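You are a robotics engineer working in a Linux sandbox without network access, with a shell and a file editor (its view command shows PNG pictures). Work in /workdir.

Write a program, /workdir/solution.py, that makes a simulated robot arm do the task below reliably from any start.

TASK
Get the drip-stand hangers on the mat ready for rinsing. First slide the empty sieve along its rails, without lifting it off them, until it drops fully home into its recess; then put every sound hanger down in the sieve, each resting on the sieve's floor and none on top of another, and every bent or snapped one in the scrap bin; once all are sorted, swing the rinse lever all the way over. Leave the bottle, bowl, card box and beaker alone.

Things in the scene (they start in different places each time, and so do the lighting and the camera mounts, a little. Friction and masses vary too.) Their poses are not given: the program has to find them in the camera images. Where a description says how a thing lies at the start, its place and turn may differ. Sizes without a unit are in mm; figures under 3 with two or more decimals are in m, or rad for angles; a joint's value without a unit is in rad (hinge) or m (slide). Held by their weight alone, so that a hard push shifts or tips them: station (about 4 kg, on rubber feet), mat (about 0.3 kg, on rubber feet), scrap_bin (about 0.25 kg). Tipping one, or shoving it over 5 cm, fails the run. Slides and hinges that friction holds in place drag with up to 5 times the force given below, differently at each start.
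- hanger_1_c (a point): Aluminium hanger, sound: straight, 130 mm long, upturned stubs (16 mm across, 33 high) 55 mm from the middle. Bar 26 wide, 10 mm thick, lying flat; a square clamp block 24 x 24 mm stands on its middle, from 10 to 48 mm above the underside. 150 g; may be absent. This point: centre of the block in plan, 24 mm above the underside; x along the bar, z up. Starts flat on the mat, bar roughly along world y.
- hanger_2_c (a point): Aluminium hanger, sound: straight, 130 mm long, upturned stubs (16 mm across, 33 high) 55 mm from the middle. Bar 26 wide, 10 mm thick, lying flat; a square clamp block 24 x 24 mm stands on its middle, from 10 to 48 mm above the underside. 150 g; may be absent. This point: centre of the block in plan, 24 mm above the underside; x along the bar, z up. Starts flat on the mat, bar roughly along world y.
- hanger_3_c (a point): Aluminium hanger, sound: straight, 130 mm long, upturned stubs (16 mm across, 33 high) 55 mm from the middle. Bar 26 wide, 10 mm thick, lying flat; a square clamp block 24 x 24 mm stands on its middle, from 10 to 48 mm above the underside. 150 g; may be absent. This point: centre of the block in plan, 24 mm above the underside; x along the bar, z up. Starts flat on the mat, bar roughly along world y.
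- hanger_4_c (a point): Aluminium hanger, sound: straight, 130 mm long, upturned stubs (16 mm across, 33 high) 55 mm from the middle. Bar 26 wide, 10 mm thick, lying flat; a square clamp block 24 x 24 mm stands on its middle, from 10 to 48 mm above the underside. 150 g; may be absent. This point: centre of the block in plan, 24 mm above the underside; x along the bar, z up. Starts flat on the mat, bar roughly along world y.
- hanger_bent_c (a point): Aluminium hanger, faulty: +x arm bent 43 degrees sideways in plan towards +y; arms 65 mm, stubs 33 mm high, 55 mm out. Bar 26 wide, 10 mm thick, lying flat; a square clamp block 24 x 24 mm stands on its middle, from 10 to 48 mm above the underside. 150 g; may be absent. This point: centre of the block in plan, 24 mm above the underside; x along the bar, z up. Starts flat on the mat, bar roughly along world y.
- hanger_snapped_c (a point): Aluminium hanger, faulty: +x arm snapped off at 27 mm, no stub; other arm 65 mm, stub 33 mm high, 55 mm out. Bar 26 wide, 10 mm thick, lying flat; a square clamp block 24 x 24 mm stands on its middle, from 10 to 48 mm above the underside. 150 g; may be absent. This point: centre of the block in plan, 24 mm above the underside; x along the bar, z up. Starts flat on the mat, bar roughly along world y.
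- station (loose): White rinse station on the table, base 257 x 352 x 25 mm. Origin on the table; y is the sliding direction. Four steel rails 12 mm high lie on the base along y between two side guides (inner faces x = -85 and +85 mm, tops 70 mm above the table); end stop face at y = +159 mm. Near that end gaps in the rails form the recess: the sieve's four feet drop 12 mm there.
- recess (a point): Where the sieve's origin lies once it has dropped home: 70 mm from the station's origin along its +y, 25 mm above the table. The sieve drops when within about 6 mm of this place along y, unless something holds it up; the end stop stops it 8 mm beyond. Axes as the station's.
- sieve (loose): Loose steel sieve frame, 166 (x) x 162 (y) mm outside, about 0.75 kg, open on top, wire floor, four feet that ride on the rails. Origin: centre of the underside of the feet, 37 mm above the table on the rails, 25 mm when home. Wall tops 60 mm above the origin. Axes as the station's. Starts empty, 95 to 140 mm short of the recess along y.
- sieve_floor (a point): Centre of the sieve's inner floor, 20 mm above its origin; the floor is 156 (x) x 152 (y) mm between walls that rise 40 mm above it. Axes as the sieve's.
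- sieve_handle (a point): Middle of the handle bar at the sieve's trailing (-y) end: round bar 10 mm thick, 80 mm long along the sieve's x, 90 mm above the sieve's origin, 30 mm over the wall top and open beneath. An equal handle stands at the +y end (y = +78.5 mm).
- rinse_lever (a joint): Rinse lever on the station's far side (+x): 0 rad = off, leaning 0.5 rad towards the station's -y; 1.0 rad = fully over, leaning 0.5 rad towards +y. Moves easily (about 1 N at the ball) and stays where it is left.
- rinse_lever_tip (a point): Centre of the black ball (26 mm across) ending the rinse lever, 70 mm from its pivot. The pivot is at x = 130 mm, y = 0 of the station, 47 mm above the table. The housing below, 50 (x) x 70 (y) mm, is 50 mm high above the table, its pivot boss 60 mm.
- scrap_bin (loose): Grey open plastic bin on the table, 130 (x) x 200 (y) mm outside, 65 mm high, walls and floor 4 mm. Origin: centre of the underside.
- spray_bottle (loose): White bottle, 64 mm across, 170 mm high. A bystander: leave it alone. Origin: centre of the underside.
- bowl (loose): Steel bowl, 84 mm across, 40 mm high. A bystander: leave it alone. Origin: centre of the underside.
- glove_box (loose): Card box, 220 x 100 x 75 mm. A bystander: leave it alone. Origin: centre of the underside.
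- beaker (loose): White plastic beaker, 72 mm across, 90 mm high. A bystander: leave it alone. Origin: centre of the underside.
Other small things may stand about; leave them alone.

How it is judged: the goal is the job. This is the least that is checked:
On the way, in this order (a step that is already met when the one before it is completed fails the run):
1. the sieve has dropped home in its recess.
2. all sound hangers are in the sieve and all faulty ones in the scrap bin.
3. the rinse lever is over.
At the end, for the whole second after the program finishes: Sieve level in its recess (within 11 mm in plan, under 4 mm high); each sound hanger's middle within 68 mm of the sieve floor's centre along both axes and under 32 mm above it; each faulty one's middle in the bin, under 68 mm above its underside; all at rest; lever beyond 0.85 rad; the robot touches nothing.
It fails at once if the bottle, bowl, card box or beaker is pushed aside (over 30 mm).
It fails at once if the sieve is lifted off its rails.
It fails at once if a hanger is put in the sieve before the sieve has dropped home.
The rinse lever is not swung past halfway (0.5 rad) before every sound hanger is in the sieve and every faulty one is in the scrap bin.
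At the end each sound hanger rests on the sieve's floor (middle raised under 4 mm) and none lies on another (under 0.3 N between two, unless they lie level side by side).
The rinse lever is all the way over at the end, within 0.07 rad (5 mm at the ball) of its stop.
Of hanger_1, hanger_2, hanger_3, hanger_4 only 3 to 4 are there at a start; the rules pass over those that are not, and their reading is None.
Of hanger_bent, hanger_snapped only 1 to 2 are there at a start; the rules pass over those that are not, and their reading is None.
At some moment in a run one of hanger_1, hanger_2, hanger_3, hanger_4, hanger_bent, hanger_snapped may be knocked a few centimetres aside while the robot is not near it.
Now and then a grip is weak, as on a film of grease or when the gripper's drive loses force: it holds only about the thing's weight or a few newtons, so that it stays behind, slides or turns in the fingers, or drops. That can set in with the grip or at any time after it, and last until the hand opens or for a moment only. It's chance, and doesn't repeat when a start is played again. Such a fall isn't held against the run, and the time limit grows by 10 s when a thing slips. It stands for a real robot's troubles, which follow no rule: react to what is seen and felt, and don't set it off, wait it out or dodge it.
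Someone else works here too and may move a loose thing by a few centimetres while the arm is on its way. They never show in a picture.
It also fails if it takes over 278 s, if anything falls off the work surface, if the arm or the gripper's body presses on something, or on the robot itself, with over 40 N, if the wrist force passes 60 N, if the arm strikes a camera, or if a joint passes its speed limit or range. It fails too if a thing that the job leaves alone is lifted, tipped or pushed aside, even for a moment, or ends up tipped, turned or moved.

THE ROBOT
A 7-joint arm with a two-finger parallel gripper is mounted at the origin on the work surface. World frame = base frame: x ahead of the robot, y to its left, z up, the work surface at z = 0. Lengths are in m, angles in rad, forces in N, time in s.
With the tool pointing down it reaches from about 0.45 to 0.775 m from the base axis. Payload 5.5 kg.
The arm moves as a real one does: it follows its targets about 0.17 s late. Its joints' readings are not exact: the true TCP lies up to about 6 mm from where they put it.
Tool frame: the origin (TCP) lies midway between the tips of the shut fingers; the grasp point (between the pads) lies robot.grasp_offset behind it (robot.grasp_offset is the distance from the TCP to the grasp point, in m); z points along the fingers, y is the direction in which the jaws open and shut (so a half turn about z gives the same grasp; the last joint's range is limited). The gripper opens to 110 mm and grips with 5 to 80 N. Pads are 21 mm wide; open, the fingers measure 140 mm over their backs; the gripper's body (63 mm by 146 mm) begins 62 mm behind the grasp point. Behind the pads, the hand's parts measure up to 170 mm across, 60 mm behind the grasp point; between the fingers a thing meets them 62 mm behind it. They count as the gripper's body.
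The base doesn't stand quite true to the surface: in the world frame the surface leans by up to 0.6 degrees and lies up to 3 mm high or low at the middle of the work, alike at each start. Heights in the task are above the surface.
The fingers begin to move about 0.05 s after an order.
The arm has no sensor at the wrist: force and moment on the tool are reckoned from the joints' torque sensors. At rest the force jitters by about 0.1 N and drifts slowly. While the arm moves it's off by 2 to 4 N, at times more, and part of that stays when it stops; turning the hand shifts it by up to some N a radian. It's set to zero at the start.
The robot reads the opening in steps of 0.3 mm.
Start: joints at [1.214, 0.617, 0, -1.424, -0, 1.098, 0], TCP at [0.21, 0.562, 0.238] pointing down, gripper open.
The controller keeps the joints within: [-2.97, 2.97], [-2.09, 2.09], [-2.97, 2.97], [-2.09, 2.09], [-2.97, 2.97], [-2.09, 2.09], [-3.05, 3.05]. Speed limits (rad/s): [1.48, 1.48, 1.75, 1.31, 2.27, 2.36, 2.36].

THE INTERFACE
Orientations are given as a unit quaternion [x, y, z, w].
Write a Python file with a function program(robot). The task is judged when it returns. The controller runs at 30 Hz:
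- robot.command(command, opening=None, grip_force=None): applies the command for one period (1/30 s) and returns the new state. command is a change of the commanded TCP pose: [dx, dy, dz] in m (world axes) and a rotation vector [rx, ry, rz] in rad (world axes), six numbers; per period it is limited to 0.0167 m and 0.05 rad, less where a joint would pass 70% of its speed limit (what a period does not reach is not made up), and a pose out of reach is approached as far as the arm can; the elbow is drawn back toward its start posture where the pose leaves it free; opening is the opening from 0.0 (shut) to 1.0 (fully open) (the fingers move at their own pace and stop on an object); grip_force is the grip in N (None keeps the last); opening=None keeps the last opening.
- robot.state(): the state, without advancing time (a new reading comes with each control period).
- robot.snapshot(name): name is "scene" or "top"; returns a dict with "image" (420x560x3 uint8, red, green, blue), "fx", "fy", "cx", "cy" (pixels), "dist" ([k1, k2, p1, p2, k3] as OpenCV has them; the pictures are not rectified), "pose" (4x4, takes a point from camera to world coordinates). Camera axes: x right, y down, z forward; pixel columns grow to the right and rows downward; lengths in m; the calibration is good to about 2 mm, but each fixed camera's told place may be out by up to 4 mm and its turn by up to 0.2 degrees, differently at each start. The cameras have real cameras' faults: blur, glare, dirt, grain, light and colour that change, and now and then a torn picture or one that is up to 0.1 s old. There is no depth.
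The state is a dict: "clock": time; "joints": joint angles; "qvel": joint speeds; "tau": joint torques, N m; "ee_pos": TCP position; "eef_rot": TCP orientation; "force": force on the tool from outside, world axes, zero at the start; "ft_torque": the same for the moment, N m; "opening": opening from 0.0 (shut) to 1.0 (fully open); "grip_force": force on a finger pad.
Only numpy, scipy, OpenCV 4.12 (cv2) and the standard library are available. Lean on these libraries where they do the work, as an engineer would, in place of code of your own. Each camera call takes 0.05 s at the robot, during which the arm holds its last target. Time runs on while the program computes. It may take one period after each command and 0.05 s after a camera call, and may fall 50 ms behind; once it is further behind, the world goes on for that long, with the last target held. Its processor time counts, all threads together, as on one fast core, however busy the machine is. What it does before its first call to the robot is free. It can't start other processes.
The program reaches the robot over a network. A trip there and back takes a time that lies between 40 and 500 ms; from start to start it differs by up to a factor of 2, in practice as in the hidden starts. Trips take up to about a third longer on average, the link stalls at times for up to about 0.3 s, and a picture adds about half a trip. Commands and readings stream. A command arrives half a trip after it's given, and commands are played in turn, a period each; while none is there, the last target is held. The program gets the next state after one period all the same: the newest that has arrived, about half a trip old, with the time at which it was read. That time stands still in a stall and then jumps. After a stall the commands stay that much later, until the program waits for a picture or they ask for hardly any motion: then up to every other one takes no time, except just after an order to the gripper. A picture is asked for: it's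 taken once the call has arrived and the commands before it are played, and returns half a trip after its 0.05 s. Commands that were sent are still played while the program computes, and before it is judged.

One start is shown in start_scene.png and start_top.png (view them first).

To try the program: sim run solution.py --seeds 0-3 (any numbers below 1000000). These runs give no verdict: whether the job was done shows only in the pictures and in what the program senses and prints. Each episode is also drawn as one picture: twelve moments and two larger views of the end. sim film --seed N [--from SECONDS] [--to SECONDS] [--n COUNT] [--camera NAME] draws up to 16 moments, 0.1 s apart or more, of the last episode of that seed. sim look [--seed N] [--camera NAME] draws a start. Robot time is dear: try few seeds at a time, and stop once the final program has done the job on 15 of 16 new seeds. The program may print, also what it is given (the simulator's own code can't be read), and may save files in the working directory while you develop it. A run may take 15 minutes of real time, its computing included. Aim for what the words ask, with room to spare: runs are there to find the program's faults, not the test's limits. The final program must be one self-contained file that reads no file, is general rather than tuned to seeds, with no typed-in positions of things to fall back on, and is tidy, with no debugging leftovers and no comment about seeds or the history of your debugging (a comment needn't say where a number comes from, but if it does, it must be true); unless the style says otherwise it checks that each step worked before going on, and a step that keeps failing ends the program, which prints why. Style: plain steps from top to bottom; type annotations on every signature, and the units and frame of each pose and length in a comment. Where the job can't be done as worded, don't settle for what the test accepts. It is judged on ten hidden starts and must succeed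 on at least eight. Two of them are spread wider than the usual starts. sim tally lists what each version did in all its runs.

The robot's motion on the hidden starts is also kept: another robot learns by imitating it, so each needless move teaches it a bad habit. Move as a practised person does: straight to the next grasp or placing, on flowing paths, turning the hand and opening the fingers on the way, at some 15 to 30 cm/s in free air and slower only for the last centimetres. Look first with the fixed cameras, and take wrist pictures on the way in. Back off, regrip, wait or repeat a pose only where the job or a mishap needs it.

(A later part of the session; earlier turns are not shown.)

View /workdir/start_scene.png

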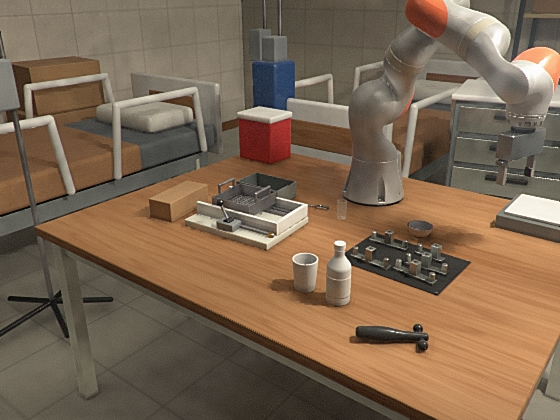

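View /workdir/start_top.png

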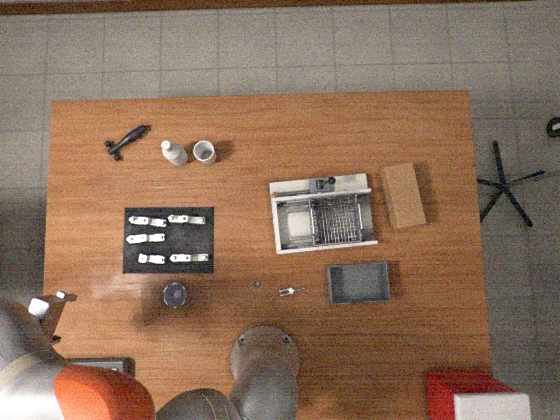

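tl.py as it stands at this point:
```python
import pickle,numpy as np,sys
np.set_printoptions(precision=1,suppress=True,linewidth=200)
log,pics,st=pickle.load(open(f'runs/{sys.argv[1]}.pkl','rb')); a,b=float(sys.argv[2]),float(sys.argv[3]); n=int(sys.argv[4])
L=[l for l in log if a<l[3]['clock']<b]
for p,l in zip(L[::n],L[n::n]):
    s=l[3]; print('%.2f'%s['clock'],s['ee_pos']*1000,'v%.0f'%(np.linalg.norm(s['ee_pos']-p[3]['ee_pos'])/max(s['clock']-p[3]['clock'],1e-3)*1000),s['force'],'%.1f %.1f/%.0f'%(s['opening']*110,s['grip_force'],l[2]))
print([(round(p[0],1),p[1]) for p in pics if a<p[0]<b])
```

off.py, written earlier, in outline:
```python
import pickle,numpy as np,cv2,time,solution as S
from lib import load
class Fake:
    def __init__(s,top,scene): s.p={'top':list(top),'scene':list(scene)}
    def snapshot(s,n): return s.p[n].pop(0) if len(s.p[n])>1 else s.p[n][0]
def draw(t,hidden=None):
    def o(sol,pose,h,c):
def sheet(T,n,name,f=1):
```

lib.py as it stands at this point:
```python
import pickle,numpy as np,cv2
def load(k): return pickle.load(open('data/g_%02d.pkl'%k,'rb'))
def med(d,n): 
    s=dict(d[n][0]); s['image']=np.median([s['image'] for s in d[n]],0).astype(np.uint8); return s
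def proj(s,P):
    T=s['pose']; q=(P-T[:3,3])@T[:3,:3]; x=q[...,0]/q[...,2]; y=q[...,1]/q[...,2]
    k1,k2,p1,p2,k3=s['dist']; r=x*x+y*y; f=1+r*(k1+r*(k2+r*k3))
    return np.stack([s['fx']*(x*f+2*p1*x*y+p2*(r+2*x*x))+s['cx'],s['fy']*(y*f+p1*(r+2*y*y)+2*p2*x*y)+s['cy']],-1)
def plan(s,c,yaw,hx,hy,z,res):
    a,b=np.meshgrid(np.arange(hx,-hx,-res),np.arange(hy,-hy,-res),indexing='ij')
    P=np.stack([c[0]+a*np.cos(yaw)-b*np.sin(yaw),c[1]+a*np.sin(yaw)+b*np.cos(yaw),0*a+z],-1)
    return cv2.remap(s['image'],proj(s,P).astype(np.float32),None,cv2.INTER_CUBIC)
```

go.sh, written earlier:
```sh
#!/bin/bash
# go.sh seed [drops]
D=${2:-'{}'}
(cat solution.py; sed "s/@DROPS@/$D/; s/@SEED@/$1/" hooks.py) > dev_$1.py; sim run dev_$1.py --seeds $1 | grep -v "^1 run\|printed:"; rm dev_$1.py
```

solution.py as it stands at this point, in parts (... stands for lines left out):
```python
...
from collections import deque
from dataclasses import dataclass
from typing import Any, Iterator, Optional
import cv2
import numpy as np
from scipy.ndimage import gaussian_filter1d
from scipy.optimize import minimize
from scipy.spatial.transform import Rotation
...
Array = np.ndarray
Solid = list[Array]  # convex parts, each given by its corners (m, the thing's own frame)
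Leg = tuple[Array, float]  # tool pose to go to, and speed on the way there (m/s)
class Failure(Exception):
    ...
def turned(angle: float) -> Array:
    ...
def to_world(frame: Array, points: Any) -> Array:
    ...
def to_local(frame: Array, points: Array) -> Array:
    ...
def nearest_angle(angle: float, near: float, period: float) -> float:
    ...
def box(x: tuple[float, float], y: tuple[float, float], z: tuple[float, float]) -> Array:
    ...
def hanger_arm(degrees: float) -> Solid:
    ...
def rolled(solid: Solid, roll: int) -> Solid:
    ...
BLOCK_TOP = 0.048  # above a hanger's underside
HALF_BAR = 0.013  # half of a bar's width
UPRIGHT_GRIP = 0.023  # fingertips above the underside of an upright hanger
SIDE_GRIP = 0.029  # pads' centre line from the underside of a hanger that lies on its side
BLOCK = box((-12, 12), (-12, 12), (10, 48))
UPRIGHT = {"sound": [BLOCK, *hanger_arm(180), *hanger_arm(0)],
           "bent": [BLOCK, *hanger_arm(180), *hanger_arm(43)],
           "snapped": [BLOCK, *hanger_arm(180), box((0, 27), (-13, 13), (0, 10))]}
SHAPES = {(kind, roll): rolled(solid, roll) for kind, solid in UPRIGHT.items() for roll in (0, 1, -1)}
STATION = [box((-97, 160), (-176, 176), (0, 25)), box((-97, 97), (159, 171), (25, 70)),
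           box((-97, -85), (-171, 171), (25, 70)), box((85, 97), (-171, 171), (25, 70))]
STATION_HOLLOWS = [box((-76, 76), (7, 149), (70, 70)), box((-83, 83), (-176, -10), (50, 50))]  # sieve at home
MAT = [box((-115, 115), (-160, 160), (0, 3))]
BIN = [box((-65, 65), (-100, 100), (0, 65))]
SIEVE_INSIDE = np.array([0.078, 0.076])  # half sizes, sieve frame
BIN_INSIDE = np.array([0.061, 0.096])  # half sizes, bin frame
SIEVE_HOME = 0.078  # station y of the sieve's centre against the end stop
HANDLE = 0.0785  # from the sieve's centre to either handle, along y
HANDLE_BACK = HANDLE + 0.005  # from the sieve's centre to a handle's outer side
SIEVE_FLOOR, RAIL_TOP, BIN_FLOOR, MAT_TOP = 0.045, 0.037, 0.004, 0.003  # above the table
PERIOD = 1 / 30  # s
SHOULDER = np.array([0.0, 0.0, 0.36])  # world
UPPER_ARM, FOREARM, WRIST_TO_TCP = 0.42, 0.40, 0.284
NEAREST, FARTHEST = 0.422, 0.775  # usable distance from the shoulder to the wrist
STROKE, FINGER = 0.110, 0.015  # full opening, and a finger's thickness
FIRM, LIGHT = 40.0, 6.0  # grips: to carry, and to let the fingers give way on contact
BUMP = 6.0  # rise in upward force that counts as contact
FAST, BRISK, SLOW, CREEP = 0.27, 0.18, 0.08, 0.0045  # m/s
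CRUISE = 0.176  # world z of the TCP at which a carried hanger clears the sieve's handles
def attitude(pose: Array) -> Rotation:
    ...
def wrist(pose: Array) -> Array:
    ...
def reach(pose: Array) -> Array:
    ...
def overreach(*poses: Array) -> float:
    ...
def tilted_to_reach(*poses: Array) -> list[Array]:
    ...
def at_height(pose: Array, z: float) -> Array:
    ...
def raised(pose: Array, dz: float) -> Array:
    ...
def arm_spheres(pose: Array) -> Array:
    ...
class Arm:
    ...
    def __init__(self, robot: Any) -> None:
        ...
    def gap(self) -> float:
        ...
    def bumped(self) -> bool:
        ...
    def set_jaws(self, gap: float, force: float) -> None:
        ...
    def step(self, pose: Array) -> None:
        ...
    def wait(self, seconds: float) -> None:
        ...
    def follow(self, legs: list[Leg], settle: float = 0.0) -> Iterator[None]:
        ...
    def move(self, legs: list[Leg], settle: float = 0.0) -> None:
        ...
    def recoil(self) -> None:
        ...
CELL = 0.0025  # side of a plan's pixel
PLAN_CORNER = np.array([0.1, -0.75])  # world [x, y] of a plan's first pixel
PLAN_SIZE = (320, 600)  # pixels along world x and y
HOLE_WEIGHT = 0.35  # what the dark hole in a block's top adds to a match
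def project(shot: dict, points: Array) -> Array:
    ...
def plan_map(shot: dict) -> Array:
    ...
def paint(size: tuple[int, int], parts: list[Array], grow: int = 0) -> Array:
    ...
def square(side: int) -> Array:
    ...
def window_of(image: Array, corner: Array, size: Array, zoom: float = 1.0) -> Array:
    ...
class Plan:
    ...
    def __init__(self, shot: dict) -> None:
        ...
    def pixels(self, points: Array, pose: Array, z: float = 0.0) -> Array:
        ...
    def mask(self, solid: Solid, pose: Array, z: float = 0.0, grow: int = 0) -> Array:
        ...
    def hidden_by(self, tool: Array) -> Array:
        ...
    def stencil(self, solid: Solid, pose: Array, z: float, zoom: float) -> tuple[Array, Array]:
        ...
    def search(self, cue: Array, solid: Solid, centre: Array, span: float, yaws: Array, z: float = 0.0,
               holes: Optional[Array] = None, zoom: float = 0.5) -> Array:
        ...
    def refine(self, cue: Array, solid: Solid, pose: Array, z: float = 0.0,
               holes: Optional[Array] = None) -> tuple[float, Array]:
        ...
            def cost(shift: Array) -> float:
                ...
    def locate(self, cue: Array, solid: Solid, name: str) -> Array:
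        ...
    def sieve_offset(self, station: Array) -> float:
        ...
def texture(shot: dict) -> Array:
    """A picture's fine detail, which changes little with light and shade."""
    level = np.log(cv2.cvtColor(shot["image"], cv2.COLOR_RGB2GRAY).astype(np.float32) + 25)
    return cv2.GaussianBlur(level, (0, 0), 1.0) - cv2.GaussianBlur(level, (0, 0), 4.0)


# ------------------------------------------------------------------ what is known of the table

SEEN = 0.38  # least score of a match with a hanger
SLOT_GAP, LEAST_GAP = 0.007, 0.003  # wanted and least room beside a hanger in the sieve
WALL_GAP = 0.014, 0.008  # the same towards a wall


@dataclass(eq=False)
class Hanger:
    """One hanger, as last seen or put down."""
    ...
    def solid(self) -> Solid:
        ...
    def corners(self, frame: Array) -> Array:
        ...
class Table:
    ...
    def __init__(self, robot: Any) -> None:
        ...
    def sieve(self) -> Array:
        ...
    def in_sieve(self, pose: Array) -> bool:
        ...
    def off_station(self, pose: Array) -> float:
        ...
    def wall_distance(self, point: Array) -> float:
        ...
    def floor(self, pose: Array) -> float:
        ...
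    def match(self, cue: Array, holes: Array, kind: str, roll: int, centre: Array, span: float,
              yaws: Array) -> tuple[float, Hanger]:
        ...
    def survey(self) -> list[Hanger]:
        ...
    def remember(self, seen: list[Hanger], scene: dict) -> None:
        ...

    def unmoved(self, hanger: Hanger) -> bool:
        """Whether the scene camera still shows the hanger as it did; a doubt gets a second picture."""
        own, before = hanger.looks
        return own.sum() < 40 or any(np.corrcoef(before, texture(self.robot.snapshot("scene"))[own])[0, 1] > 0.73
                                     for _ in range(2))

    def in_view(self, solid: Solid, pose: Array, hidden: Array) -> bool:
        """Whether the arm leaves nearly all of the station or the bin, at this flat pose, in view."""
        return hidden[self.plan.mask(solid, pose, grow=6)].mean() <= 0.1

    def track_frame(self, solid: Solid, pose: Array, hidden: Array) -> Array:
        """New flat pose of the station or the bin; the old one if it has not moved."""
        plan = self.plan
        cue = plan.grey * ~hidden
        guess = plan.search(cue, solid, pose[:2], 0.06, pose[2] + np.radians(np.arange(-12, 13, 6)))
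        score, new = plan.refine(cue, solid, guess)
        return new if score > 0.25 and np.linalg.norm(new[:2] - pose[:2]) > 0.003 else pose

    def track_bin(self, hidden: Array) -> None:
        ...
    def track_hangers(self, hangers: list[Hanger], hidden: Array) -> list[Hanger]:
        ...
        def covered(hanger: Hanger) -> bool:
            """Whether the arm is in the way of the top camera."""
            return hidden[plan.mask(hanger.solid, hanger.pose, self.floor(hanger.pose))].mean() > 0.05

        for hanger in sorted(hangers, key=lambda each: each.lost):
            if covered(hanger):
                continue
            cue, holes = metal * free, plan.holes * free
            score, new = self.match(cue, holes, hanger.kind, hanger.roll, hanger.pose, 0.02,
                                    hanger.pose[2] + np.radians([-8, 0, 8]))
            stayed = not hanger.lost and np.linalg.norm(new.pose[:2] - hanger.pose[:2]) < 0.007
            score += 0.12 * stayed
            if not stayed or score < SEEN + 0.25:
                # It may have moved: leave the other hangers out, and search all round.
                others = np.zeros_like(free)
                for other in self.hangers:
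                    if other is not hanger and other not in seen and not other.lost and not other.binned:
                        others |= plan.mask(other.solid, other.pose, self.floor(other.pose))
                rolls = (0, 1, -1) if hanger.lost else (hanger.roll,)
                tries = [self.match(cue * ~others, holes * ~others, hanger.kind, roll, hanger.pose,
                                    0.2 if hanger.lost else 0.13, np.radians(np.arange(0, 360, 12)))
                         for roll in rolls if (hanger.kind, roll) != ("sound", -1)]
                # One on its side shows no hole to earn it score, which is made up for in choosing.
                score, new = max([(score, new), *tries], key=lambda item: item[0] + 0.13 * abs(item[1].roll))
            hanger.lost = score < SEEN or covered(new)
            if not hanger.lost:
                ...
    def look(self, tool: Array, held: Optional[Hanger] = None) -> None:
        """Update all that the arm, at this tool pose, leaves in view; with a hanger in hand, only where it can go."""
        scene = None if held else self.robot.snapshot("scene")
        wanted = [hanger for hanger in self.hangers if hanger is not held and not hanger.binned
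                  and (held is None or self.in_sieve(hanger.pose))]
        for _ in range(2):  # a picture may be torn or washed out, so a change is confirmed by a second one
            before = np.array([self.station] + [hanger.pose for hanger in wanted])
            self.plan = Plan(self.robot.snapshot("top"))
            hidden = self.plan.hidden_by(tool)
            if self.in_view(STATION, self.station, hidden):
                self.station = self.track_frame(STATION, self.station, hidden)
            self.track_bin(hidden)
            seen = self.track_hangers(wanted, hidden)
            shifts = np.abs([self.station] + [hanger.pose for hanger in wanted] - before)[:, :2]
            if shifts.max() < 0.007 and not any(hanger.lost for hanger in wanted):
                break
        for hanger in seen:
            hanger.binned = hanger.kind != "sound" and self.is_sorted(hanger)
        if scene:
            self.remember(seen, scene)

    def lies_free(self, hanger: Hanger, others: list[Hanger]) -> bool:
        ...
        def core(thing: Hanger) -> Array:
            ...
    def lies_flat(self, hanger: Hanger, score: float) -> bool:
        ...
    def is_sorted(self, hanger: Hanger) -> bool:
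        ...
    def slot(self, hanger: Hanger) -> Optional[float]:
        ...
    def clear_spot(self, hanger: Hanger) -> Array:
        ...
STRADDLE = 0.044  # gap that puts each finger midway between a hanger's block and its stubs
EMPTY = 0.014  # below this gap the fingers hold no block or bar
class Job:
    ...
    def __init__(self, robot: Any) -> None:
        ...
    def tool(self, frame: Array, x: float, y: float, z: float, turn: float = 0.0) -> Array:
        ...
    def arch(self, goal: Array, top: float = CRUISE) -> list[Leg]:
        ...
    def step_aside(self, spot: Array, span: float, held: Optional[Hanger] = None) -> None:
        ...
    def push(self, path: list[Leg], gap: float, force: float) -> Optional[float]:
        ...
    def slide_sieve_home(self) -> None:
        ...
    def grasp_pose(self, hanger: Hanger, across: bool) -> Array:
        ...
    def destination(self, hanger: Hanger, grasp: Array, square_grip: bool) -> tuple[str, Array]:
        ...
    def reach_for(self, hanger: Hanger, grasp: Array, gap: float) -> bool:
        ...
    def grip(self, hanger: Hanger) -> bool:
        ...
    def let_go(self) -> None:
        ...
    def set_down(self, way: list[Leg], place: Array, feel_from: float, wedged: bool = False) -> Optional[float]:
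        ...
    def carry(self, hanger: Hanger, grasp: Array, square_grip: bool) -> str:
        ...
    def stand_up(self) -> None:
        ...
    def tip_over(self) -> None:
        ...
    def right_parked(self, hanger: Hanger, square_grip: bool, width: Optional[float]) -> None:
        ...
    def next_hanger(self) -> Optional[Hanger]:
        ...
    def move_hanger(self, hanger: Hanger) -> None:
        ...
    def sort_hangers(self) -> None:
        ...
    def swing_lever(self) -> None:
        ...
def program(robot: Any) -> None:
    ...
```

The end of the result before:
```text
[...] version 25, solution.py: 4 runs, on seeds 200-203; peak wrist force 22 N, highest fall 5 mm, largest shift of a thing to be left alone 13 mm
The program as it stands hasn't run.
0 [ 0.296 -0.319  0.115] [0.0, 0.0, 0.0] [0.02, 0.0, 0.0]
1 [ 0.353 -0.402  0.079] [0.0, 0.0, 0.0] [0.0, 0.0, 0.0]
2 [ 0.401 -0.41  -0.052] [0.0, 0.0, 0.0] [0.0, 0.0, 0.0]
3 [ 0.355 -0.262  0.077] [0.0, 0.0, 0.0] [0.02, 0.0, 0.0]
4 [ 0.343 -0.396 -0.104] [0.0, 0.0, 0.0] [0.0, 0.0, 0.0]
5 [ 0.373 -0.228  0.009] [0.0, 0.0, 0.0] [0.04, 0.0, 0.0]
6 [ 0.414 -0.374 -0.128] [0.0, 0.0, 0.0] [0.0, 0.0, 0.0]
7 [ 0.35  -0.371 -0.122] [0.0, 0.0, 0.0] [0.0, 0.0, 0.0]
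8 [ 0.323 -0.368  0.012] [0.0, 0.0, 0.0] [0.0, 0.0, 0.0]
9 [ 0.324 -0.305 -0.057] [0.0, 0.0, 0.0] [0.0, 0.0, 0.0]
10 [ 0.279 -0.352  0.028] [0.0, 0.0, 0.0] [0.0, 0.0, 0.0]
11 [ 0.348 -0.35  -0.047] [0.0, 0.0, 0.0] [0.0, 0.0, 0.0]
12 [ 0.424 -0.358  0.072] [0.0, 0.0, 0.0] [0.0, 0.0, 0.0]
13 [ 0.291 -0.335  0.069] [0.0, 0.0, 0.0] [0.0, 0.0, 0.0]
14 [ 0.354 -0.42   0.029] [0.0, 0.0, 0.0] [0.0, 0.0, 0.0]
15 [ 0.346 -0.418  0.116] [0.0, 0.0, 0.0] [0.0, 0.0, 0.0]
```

```bash
cd /workdir && for a in "13.5 15 top" "33.5 38 scene" "20 44 top"; do set -- $a; sim film --seed 203 --from $1 --to $2 --n 4 --camera $3; done; python3 -c "
import cv2,glob
for f in sorted(glob.glob('pics/part_*_203.png')): print(f,cv2.imread(f).shape)"
```

```text
picture: /workdir/pics/part_3_203.png
picture: /workdir/pics/part_4_203.png
picture: /workdir/pics/part_5_203.png
pics/part_2_203.png (900, 1200, 3)
pics/part_3_203.png (900, 1200, 3)
pics/part_4_203.png (900, 1200, 3)
pics/part_5_203.png (900, 1200, 3)
```

```bash
cd /workdir && python3 -c "
import cv2,numpy as np
R=[]
for n,(x,y) in ((3,(150,230)),(5,(150,230)),(4,(360,210))):
    im=cv2.imread(f'pics/part_{n}_203.png')
    R.append(np.hstack([cv2.resize(im[r*450+y:r*450+y+110,c*600+x:c*600+x+110],None,fx=3.2,fy=3.2,interpolation=cv2.INTER_CUBIC) for r in (0,1) for c in (0,1)]))
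cv2.imwrite('a.png',np.vstack(R))"
```

View /workdir/a.png

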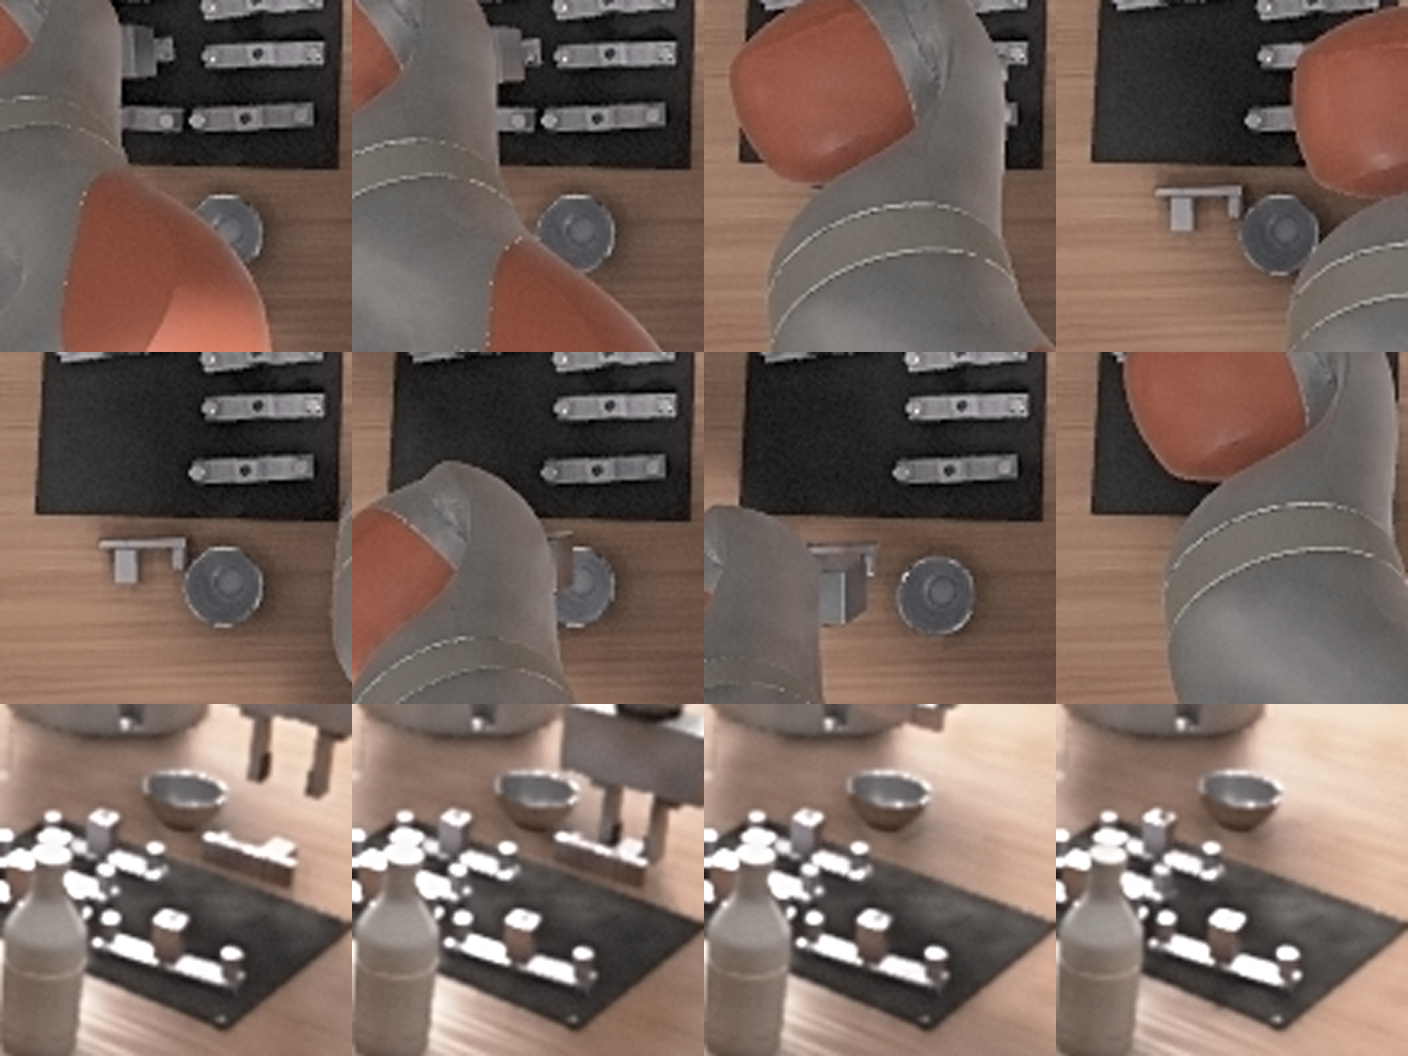

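```bash
cd /workdir && python3 - <<'E'
s=open('solution.py').read()
def rep(a,b):
    global s
    assert s.count(a)==1,(a,s.count(a))
    s=s.replace(a,b)
rep('''SEEN = 0.38  # least score of a match with a hanger
''','''SEEN, SURE = 0.38, 0.63  # scores of a match with a hanger: the least, and one that leaves no doubt
''')
rep("if not stayed or score < SEEN + 0.25:","if not stayed or score < SURE:")
rep('''            hanger.lost = score < SEEN or covered(new)
''','''            # One that has moved and matches poorly may have tumbled; once lost, it is sought in every roll.
            moved = not hanger.lost and np.linalg.norm(new.pose[:2] - hanger.pose[:2]) > 0.012
            hanger.lost = score < (SURE if moved else SEEN) or covered(new)
''')
open('solution.py','w').write(s)
E
cat rep.py; ./go.sh 203; sim tally | tail -2
```

```text
from off import *; import glob
m0=S.Table.match; sc={}
def m(*a): r=m0(*a); sc[id(r[1].pose)]=(r[0],r[1].pose); return r
S.Table.match=m
T=[];D=[]
for f in sorted(glob.glob('data/e_*.pkl')):
    log,pics,*_=pickle.load(open(f,'rb')); print(f)
    fk=Fake([pics[0][2]],[pics[1][2]]); t=S.Table(fk); held=None; scene=pics[1][2]
    for name,cam,shot,tool,info in pics[2:]:
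        if cam=='scene':
            if name=='hover':
                held=min(t.hangers,key=lambda h:np.linalg.norm(h.pose[:2]-info[1][:2])+(h.kind!=info[0])); own,b=held.looks; tx=S.texture(shot)
                print('    scene n=%d ncc %.2f'%(own.sum(),np.corrcoef(b,tx[own])[0,1]),'shifted',[round(float(np.corrcoef(b,np.roll(tx,d,(0,1))[own])[0,1]),2) for d in((0,3),(1,5),(2,-3),(3,0))], 'off %.0f'%(1000*np.linalg.norm(held.pose[:2]-tool[:2])))
            if name in('over','home','dropped'): scene=shot
            continue
        if name=='lever': continue
        if name=='release': held.pose=np.r_[tool[:2],tool[3]+np.pi/2]
        if name=='dropped': held.pose[:2]=info[1][:2]; held.lost=True
        nxt=[p[2] for p in pics if p[1]=='scene' and p[0]==name and np.allclose(p[3],tool) and p[4] is info or p[1]=='scene' and p[0]==name=='dropped' and np.allclose(p[4][1],info[1])]
        fk.p={'top':[shot],'scene':nxt[:1] or [scene]}; old=[h.pose.copy() for h in t.hangers]; o=(t.station,t.bin); t0=time.time()
        t.look(tool,held if name=='grip' else None); dt=time.time()-t0
        print('  %-8s %.2fs st%d bin%d'%(name,dt,1000*np.linalg.norm((t.station-o[0])[:2]),1000*np.linalg.norm((t.bin-o[1])[:2])),' '.join('%s%s%s:%s(%d,%d)'%(h.kind[:2],'LOST'*int(h.lost),'r'*abs(h.roll),'%.2f'%sc[id(h.pose)][0] if id(h.pose) in sc else '-',*np.round(1000*(h.pose-p)[:2])) for h,p in zip(t.hangers,old) if h.lost or not np.array_equal(h.pose,p)))
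        if name=='dropped': D.append(draw(t,t.plan.hidden_by(tool)))
        elif f[-5] in '24' and 'fill' in f: T.append(draw(t,t.plan.hidden_by(tool)))
sheet(T,4,'a.png',.58); sheet(D,4,'b.png',.58)
seed 203: stopped at 20.38 s: the force at the wrist passed 60 N (20.38 s, 0.15 s of it while the program computed)
  peaks (forces smoothed over 0.04 s; joint_speed as a share of its limit): {'wrist_N': 69.75, 'joint_speed': 0.5}; upsets: ['hanger_snapped knocked at 16.7 s', 'scrap_bin was moved 23 mm at 18.8 s']
    7.3 push felt -12.5
    13.2 be(443,362,95) -> lost early None tilt 0.00 WEAK 0
seed 203 drawn, picture: /workdir/pics/film_52_203.png
version 26, dev_203.py: 1 runs, on seeds 203; peak wrist force 70 N, highest fall 4 mm, largest shift of a thing to be left alone 0 mm
The program as it stands hasn't run.
```

```bash
cd /workdir && python3 tl.py 203 18.0 21 1; sim film --seed 203 --from 19.4 --to 20.38 --n 4 --camera scene;  sim film --seed 203 --from 18.4 --to 20.38 --n 4 --camera top
```

```text
18.05 [399.7 -50.2 176. ] v269 [-1.5  4.9 -1.9] 23.7 40.0/40
18.08 [398.5 -59.1 176. ] v269 [-0.3  4.5 -1.7] 23.7 40.0/40
18.12 [397.1 -67.9 176. ] v269 [-0.3  3.4 -2. ] 23.7 40.0/40
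18.15 [395.5 -76.8 176. ] v270 [-1.3  4.3 -3.3] 23.7 40.0/40
18.18 [393.7 -85.6 176. ] v269 [-1.7  4.2 -1.8] 23.7 40.0/40
18.22 [391.7 -94.3 176. ] v270 [-1.6  3.6 -2.5] 23.7 40.0/40
18.24 [ 390.  -100.9  176. ] v269 [-0.5  3.2 -2.6] 23.7 40.0/40
18.28 [ 387.1 -111.7  176. ] v269 [-0.3  4.7 -2.1] 23.7 40.0/40
18.32 [ 384.5 -120.3  176. ] v269 [-1.   3.5 -2.5] 23.7 40.0/40
18.35 [ 381.7 -128.8  176. ] v270 [-1.   4.2 -1.3] 23.7 40.0/40
18.38 [ 378.8 -137.3  176. ] v270 [-1.1  3.8 -2.3] 23.7 40.0/40
18.42 [ 375.7 -145.8  176. ] v270 [-0.6  5.  -1.7] 23.7 40.0/40
18.45 [ 372.5 -154.1  176. ] v269 [-0.2  3.6 -2.2] 23.7 40.0/40
18.48 [ 369.3 -162.6  176. ] v271 [-0.5  2.9 -3.3] 23.7 40.0/40
18.52 [ 366.  -170.9  176. ] v268 [-1.3  4.6 -1.7] 23.7 40.0/40
18.54 [ 363.6 -177.2  176. ] v269 [-0.5  2.8 -2.2] 23.7 40.0/40
18.59 [ 359.  -189.7  176. ] v268 [-1.9  3.3 -2.3] 23.7 40.0/40
18.62 [ 356.1 -198.1  176. ] v267 [-0.6  4.5 -1.8] 23.7 40.0/40
18.66 [ 353.4 -206.7  176. ] v269 [-2.2  4.3 -2.1] 23.7 40.0/40
18.68 [ 352.1 -210.9  175.9] v265 [-2.   4.1 -2.7] 23.7 40.0/40
18.72 [ 349.2 -221.6  176. ] v266 [-1.6  3.7 -2. ] 23.7 40.0/40
18.75 [ 347.  -230.2  176. ] v267 [-0.9  3.6 -2.1] 23.7 40.0/40
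18.78 [ 345.1 -238.9  176. ] v266 [-1.5  3.6 -1.9] 23.7 40.0/40
18.82 [ 343.3 -247.4  176. ] v262 [-3.2  3.7 -2.4] 23.7 40.0/40
18.85 [ 341.5 -255.8  176. ] v256 [-1.6  3.2 -2.5] 23.7 40.0/40
18.88 [ 340.  -263.9  176. ] v249 [-0.4  2.4 -2.9] 23.7 40.0/40
18.93 [ 338.2 -273.6  176. ] v236 [-2.   3.6 -2.4] 23.7 40.0/40
18.95 [ 337.1 -279.   175.9] v220 [-2.3  3.1 -1.9] 23.7 40.0/40
18.99 [ 335.6 -287.3  175.7] v203 [-1.1  2.4 -1.7] 23.7 40.0/40
19.02 [ 334.7 -291.8  175.5] v185 [-1.5  2.  -2.2] 23.7 40.0/40
19.05 [ 333.7 -297.3  175. ] v166 [-1.1  1.3 -1.5] 23.7 40.0/40
19.08 [ 332.8 -302.   174.1] v147 [-1.7  1.  -1. ] 23.7 40.0/40
19.12 [ 331.9 -306.8  172.4] v125 [-2.4  1.7 -0.8] 23.7 40.0/40
19.16 [ 331.3 -310.   170.5] v113 [-1.2  1.6 -0.7] 23.7 40.0/40
19.18 [ 331.  -311.9  168.7] v107 [-1.1  1.   0.7] 23.7 40.0/40
19.22 [ 330.6 -314.   165.9] v105 [-1.2  1.8 -0.5] 23.7 40.0/40
19.26 [ 330.2 -315.9  161.6] v113 [-1.9  2.2  0. ] 23.7 40.0/40
19.27 [ 330.1 -316.5  159.8] v117 [-2.1  2.3 -0.2] 23.7 40.0/6
19.32 [ 329.9 -317.8  153.6] v125 [-1.7  1.4 -0.5] 23.7 40.0/6
19.35 [ 329.8 -318.2  150.4] v131 [-1.1  1.7 -0.7] 23.7 40.0/6
19.38 [ 329.7 -318.6  145.8] v138 [-1.1  2.7 -0.6] 23.7 40.0/6
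19.43 [ 329.7 -318.9  139.9] v141 [-0.6  1.9 -0.6] 23.7 40.0/6
19.46 [ 329.6 -319.1  135.2] v142 [-1.7  2.1 -1. ] 23.7 40.0/6
19.49 [ 329.6 -319.3  130.5] v141 [ 0.   1.4 -1.3] 23.7 40.0/6
19.52 [ 329.6 -319.3  127. ] v139 [-0.8  1.1 -1.3] 24.0 6.0/6
19.56 [ 329.6 -319.3  121.4] v134 [-1.1  2.4 -2.1] 24.0 6.0/6
19.58 [ 329.5 -319.4  118.2] v129 [-0.8  2.2 -1.6] 24.0 6.0/6
19.62 [ 329.5 -319.4  114.1] v123 [-1.6  2.4 -1.6] 24.0 6.0/6
19.66 [ 329.5 -319.4  109.4] v113 [-1.7  1.9 -1.1] 24.0 6.0/6
19.69 [ 329.5 -319.4  106. ] v103 [-2.9  1.9 -1.1] 24.0 6.0/6
19.72 [ 329.5 -319.4  103.5] v98 [-1.8  2.4 -1.1] 24.0 6.0/6
19.75 [ 329.4 -319.4  100.5] v92 [-1.8  2.3 -0.7] 24.0 6.0/6
19.78 [ 329.4 -319.4   97.7] v85 [-0.4  2.7 -1.1] 24.0 6.0/6
19.82 [ 329.4 -319.4   94.9] v81 [-1.7  2.2 -0.8] 24.0 6.1/6
19.85 [ 329.5 -319.4   92.4] v76 [-1.4  3.5  2.9] 24.5 6.1/6
19.89 [ 329.4 -319.4   89.3] v74 [-1.4  3.9  3.8] 25.4 6.2/6
19.92 [ 329.5 -319.4   87.4] v74 [-1.6  3.6  3.6] 25.9 6.3/6
19.96 [ 329.5 -319.4   84.5] v72 [-1.3  3.7  4.6] 26.7 6.5/6
19.98 [ 329.5 -319.4   82.7] v72 [-2.1  3.9  4.1] 27.6 6.6/6
20.01 [ 329.5 -319.3   80.8] v73 [-2.4  3.5  4.1] 28.1 6.7/6
20.05 [ 329.5 -319.4   77.9] v70 [-2.1  4.2  5. ] 29.2 6.9/6
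20.08 [ 329.5 -319.4   75.6] v69 [-1.9  4.3  5.8] 30.1 7.1/6
20.12 [ 329.5 -319.4   73.3] v70 [-1.6  3.7  5.2] 30.9 7.3/6
20.15 [ 329.5 -319.4   70.9] v70 [-2.2  4.   5.8] 31.7 7.5/6
20.18 [ 329.5 -319.4   68.6] v71 [-2.1  4.8  6.2] 32.8 7.7/6
20.22 [ 329.5 -319.4   66.3] v69 [-2.   5.1  6.1] 33.6 8.0/6
20.25 [ 329.5 -319.4   63.9] v71 [-2.   6.3 13.7] 34.7 14.6/6
20.28 [ 329.6 -319.5   61.7] v67 [-2.5  6.6 14.5] 35.6 13.3/6
20.32 [ 329.7 -319.4   58.8] v69 [-2.3 11.6 26. ] 36.4 17.2/6
[]
picture: /workdir/pics/part_6_203.png
picture: /workdir/pics/part_7_203.png
```

```bash
cd /workdir && python3 - <<'E'
s=open('solution.py').read()
def rep(a,b):
    global s
    assert s.count(a)==1,(a,s.count(a))
    s=s.replace(a,b)
rep('''        cue = plan.grey * ~hidden
''','''        cue = np.where(hidden, np.float32(0.5), plan.grey)  # what is hidden counts neither for nor against
''')
open('solution.py','w').write(s)
E
cat > bintest.py <<'E'
from off import *; import glob
rng=np.random.default_rng(0); T=[]
r0=S.Plan.refine; last={}
def r(*a): x=r0(*a); last['s']=x[0]; return x
S.Plan.refine=r
for f in sorted(glob.glob('runs/*.pkl')):
    log,pics,_=pickle.load(open(f,'rb'))
    t=S.Table(Fake([p[2] for p in pics[1:4]],[pics[0][2]]))
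    tops=[p for p in pics if p[1]=='top' and p[3] is not None]
    for i,p in enumerate(tops):
        t.plan=S.Plan(p[2]); h=t.plan.hidden_by(p[3]); fr=h[t.plan.mask(S.BIN,t.bin,grow=6)].mean()
        if fr<=.1: t.bin=t.track_frame(S.BIN,t.bin,h); continue
        if p[3][1]>-.15 : continue
        ref=None
        for q in tops[i+1:]:
            t.plan=S.Plan(q[2]); hq=t.plan.hidden_by(q[3])
            if hq[t.plan.mask(S.BIN,t.bin,grow=6)].mean()<=.1: ref=t.track_frame(S.BIN,t.bin+[.01,.01,0],hq); break
        if ref is None: continue
        t.plan=S.Plan(p[2]); E=[];sc=[]
        for a in np.arange(8)*np.pi/4:
            t0=time.time(); n=t.track_frame(S.BIN,ref+[.035*np.cos(a),.035*np.sin(a),rng.normal()*.06],h); dt=time.time()-t0; E.append(n-ref); sc.append(last['s'])
        E=np.abs(E).max(0); print(f,'t%.0f z%.0f hidden %.2f err %.1f %.1f %.1fdeg score %.2f %.3fs'%(p[0],p[3][2]*1e3,fr,E[0]*1e3,E[1]*1e3,np.degrees(E[2]),min(sc),dt))
        b=t.bin; t.bin=n; T.append(draw(t,h)[150:,480:]); t.bin=b
sheet(T,6,'a.png',.62)
E
python3 bintest.py
```

View /workdir/a.png

View /workdir/pics/part_7_203.png

```text
runs/0.pkl t18 z25 hidden 0.69 err 35.0 35.0 4.5deg score 0.08 0.019s
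runs/101.pkl t18 z27 hidden 0.72 err 35.0 35.0 8.0deg score 0.13 0.018s
runs/102.pkl t18 z27 hidden 0.51 err 35.0 35.0 4.7deg score 0.18 0.018s
runs/102.pkl t18 z27 hidden 0.51 err 35.0 35.0 3.5deg score 0.18 0.024s
runs/102.pkl t30 z27 hidden 0.64 err 35.0 35.0 5.1deg score 0.08 0.024s
runs/103.pkl t18 z27 hidden 0.56 err 35.0 35.0 6.7deg score 0.23 0.024s
runs/13.pkl t17 z27 hidden 0.62 err 35.0 35.0 6.2deg score 0.19 0.016s
runs/13.pkl t51 z200 hidden 0.94 err 35.0 35.0 6.0deg score 0.03 0.016s
runs/13.pkl t51 z200 hidden 0.94 err 35.0 35.0 7.6deg score 0.03 0.013s
runs/20.pkl t16 z200 hidden 0.45 err 1.5 2.3 1.5deg score 0.27 0.021s
runs/20.pkl t16 z200 hidden 0.45 err 1.8 2.3 1.7deg score 0.26 0.023s
runs/20.pkl t25 z12 hidden 0.72 err 35.0 35.0 5.8deg score 0.11 0.024s
runs/21.pkl t19 z28 hidden 0.63 err 35.0 35.0 4.8deg score 0.14 0.018s
runs/22.pkl t18 z27 hidden 0.53 err 35.0 35.0 7.7deg score 0.22 0.014s
runs/22.pkl t49 z200 hidden 0.74 err 35.0 35.0 4.9deg score 0.06 0.016s
runs/22.pkl t49 z200 hidden 0.74 err 35.0 35.0 4.9deg score 0.06 0.016s
runs/3.pkl t8 z103 hidden 1.00 err 35.0 35.0 4.5deg score 0.03 0.024s
runs/3.pkl t22 z28 hidden 0.79 err 35.0 35.0 8.1deg score 0.09 0.020s
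runs/3.pkl t33 z25 hidden 0.78 err 35.0 35.0 6.5deg score 0.14 0.024s
runs/4.pkl t17 z27 hidden 0.54 err 35.0 35.0 8.2deg score 0.23 0.018s
runs/4.pkl t28 z29 hidden 0.63 err 35.0 35.0 6.2deg score 0.11 0.022s
runs/6.pkl t18 z25 hidden 0.63 err 35.0 35.0 5.7deg score 0.16 0.020s
runs/8.pkl t17 z27 hidden 0.53 err 35.0 35.0 6.7deg score 0.23 0.019s
runs/8.pkl t17 z27 hidden 0.53 err 35.0 35.0 6.7deg score 0.24 0.019s
runs/8.pkl t30 z27 hidden 0.68 err 35.0 35.0 5.6deg score 0.16 0.019s
```

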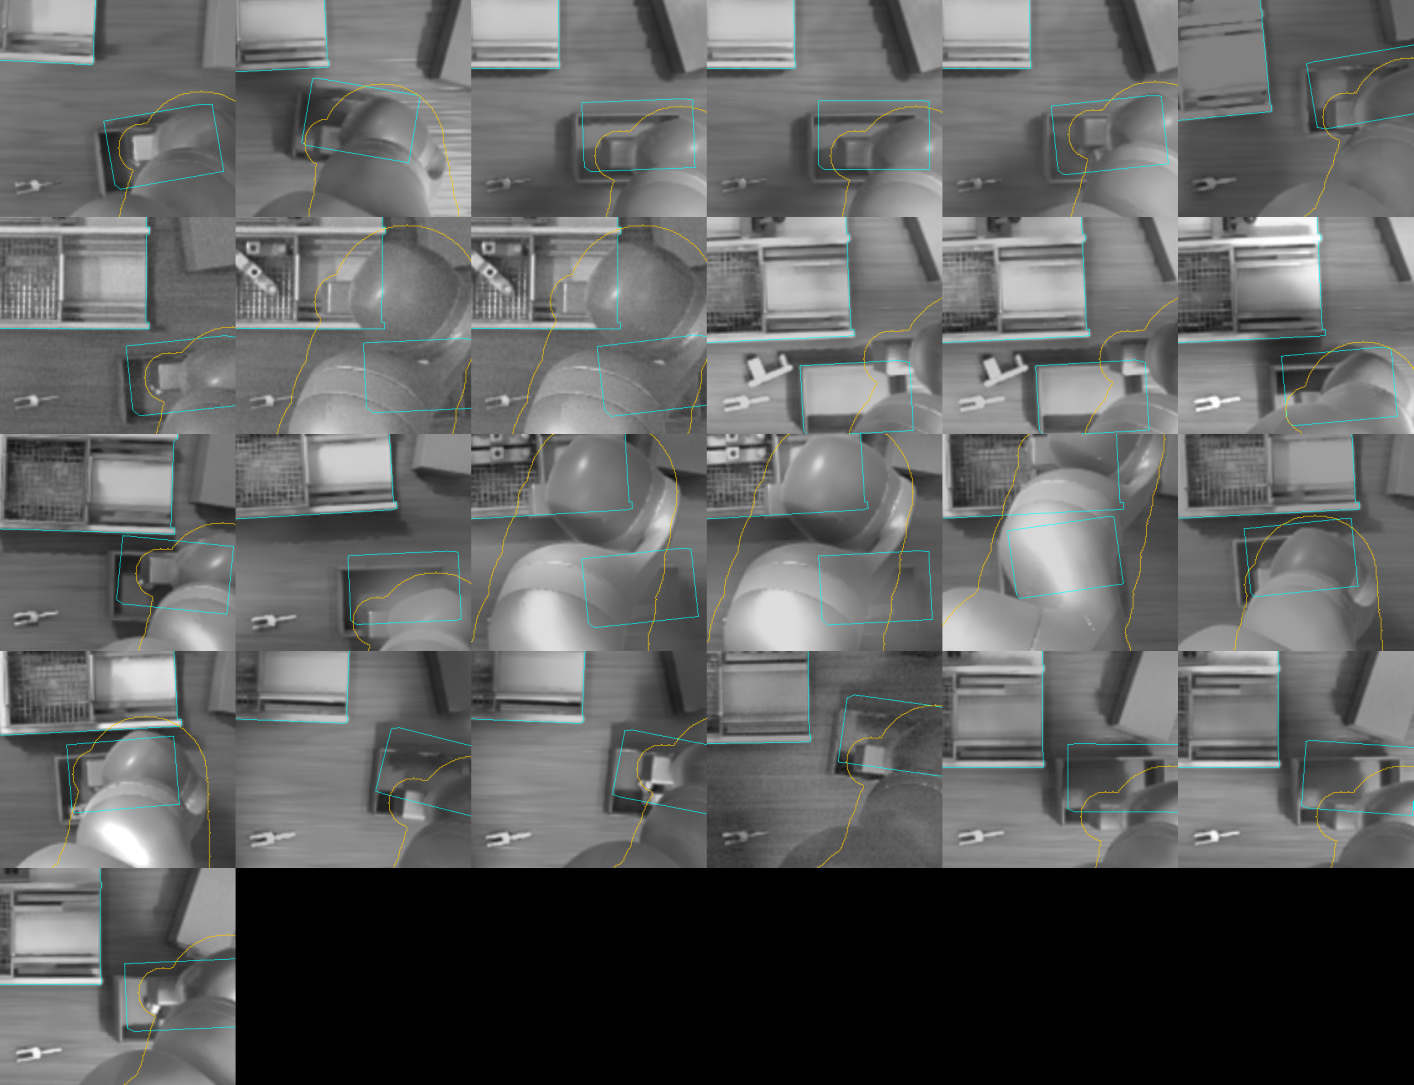

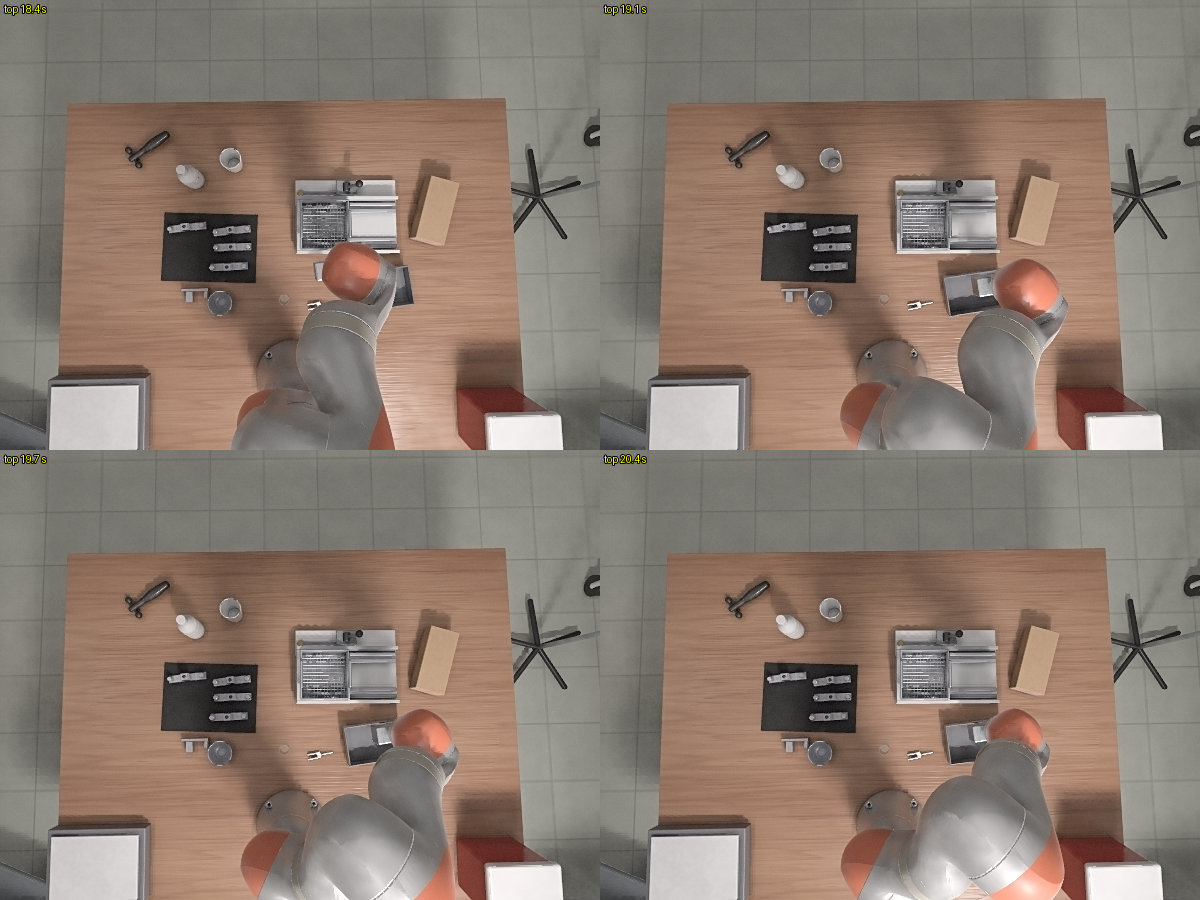

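```bash
cd /workdir && python3 - <<'E'
s=open('solution.py').read()
def rep(a,b):
    global s
    assert s.count(a)==1,(a,s.count(a))
    s=s.replace(a,b)
rep('''    def in_view(self, solid: Solid, pose: Array, hidden: Array) -> bool:
        """Whether the arm leaves nearly all of the station or the bin, at this flat pose, in view."""
        return hidden[self.plan.mask(solid, pose, grow=6)].mean() <= 0.1
''','''    def in_view(self, solid: Solid, pose: Array, hidden: Array) -> float:
        """The share of the station or the bin, at this flat pose, that the arm leaves in view."""
        return 1 - hidden[self.plan.mask(solid, pose, grow=6)].mean()
''')
rep('''        return new if score > 0.25 and np.linalg.norm(new[:2] - pose[:2]) > 0.003 else pose
''','''        found = score > 0.25 * self.in_view(solid, new, hidden)
        return new if found and np.linalg.norm(new[:2] - pose[:2]) > 0.003 else pose
''')
rep("if self.in_view(STATION, self.station, hidden):","if self.in_view(STATION, self.station, hidden) > 0.9:")
open('solution.py','w').write(s)
E
python3 bintest.py
python3 - <<'E'
import pickle,numpy as np,solution as S
from lib import load
from off import Fake
for k in range(16):
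    d=load(k); t=S.Table(Fake(d['top'],d['scene']))
    print(k,[[round(float(t.in_view(S.BIN,t.bin,t.plan.hidden_by(S.raised(S.tilted_to_reach(np.r_[S.to_world(t.bin,[x,y]),.03,t.bin[2],0])[0],dz)))),2) for x in (-.03,.0,.033)] for dz,y in ((.1,0),(.146,0),(.12,-.015))])
E
```

```text
runs/0.pkl t18 z25 hidden 0.69 err 35.0 35.0 18.6deg score 0.08 0.022s
runs/101.pkl t18 z27 hidden 0.72 err 18.2 6.1 14.1deg score 0.13 0.026s
runs/102.pkl t18 z27 hidden 0.51 err 0.6 26.7 0.9deg score 0.18 0.025s
runs/102.pkl t18 z27 hidden 0.51 err 0.5 26.5 0.9deg score 0.18 0.027s
runs/102.pkl t30 z27 hidden 0.64 err 24.7 35.0 5.1deg score 0.08 0.026s
runs/103.pkl t18 z27 hidden 0.56 err 0.6 12.4 0.4deg score 0.23 0.028s
runs/13.pkl t17 z27 hidden 0.62 err 0.6 0.2 0.4deg score 0.19 0.017s
runs/13.pkl t51 z200 hidden 0.94 err 91.9 35.0 12.4deg score 0.03 0.019s
runs/13.pkl t51 z200 hidden 0.94 err 92.4 35.0 11.7deg score 0.03 0.019s
runs/20.pkl t16 z200 hidden 0.45 err 1.5 2.3 1.5deg score 0.27 0.018s
runs/20.pkl t16 z200 hidden 0.45 err 1.8 2.3 1.7deg score 0.26 0.017s
runs/20.pkl t25 z12 hidden 0.72 err 71.9 76.6 14.8deg score 0.11 0.018s
runs/21.pkl t19 z28 hidden 0.63 err 5.2 5.4 4.2deg score 0.14 0.020s
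runs/22.pkl t18 z27 hidden 0.53 err 0.4 0.4 0.5deg score 0.22 0.018s
runs/22.pkl t49 z200 hidden 0.74 err 35.0 35.0 4.9deg score 0.06 0.019s
runs/22.pkl t49 z200 hidden 0.74 err 35.0 35.0 2.9deg score 0.06 0.021s
runs/3.pkl t8 z103 hidden 1.00 err 39.6 69.9 23.5deg score 0.03 0.020s
runs/3.pkl t22 z28 hidden 0.79 err 32.8 12.8 12.3deg score 0.09 0.020s
runs/3.pkl t33 z25 hidden 0.78 err 3.0 1.5 0.6deg score 0.14 0.018s
runs/4.pkl t17 z27 hidden 0.54 err 1.3 13.2 1.2deg score 0.23 0.019s
runs/4.pkl t28 z29 hidden 0.63 err 10.6 35.0 7.7deg score 0.11 0.021s
runs/6.pkl t18 z25 hidden 0.63 err 12.9 8.5 9.8deg score 0.16 0.015s
runs/8.pkl t17 z27 hidden 0.53 err 0.7 10.7 0.8deg score 0.23 0.015s
runs/8.pkl t17 z27 hidden 0.53 err 0.8 10.8 0.8deg score 0.24 0.015s
runs/8.pkl t30 z27 hidden 0.68 err 9.6 6.3 7.8deg score 0.16 0.015s
0 [[0.59, 0.45, 0.3], [0.66, 0.52, 0.35], [0.7, 0.56, 0.41]]
1 [[0.65, 0.52, 0.4], [0.72, 0.59, 0.47], [0.74, 0.63, 0.51]]
2 [[0.52, 0.43, 0.36], [0.58, 0.49, 0.41], [0.63, 0.54, 0.46]]
3 [[0.44, 0.3, 0.2], [0.5, 0.34, 0.23], [0.57, 0.4, 0.29]]
4 [[0.57, 0.45, 0.38], [0.64, 0.52, 0.43], [0.67, 0.57, 0.48]]
5 [[0.31, 0.24, 0.17], [0.34, 0.27, 0.19], [0.46, 0.34, 0.26]]
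6 [[0.46, 0.4, 0.36], [0.52, 0.45, 0.41], [0.57, 0.5, 0.46]]
7 [[0.51, 0.43, 0.36], [0.57, 0.47, 0.41], [0.62, 0.53, 0.46]]
8 [[0.6, 0.46, 0.37], [0.67, 0.54, 0.42], [0.7, 0.58, 0.47]]
9 [[0.52, 0.38, 0.3], [0.58, 0.44, 0.34], [0.62, 0.49, 0.4]]
10 [[0.63, 0.48, 0.35], [0.7, 0.55, 0.4], [0.72, 0.59, 0.45]]
11 [[0.53, 0.41, 0.33], [0.6, 0.47, 0.38], [0.64, 0.52, 0.43]]
12 [[0.52, 0.41, 0.32], [0.58, 0.47, 0.37], [0.62, 0.51, 0.42]]
13 [[0.66, 0.51, 0.36], [0.73, 0.58, 0.42], [0.74, 0.61, 0.47]]
14 [[0.67, 0.54, 0.43], [0.73, 0.62, 0.5], [0.75, 0.65, 0.54]]
15 [[0.67, 0.52, 0.38], [0.74, 0.6, 0.45], [0.75, 0.63, 0.49]]
```

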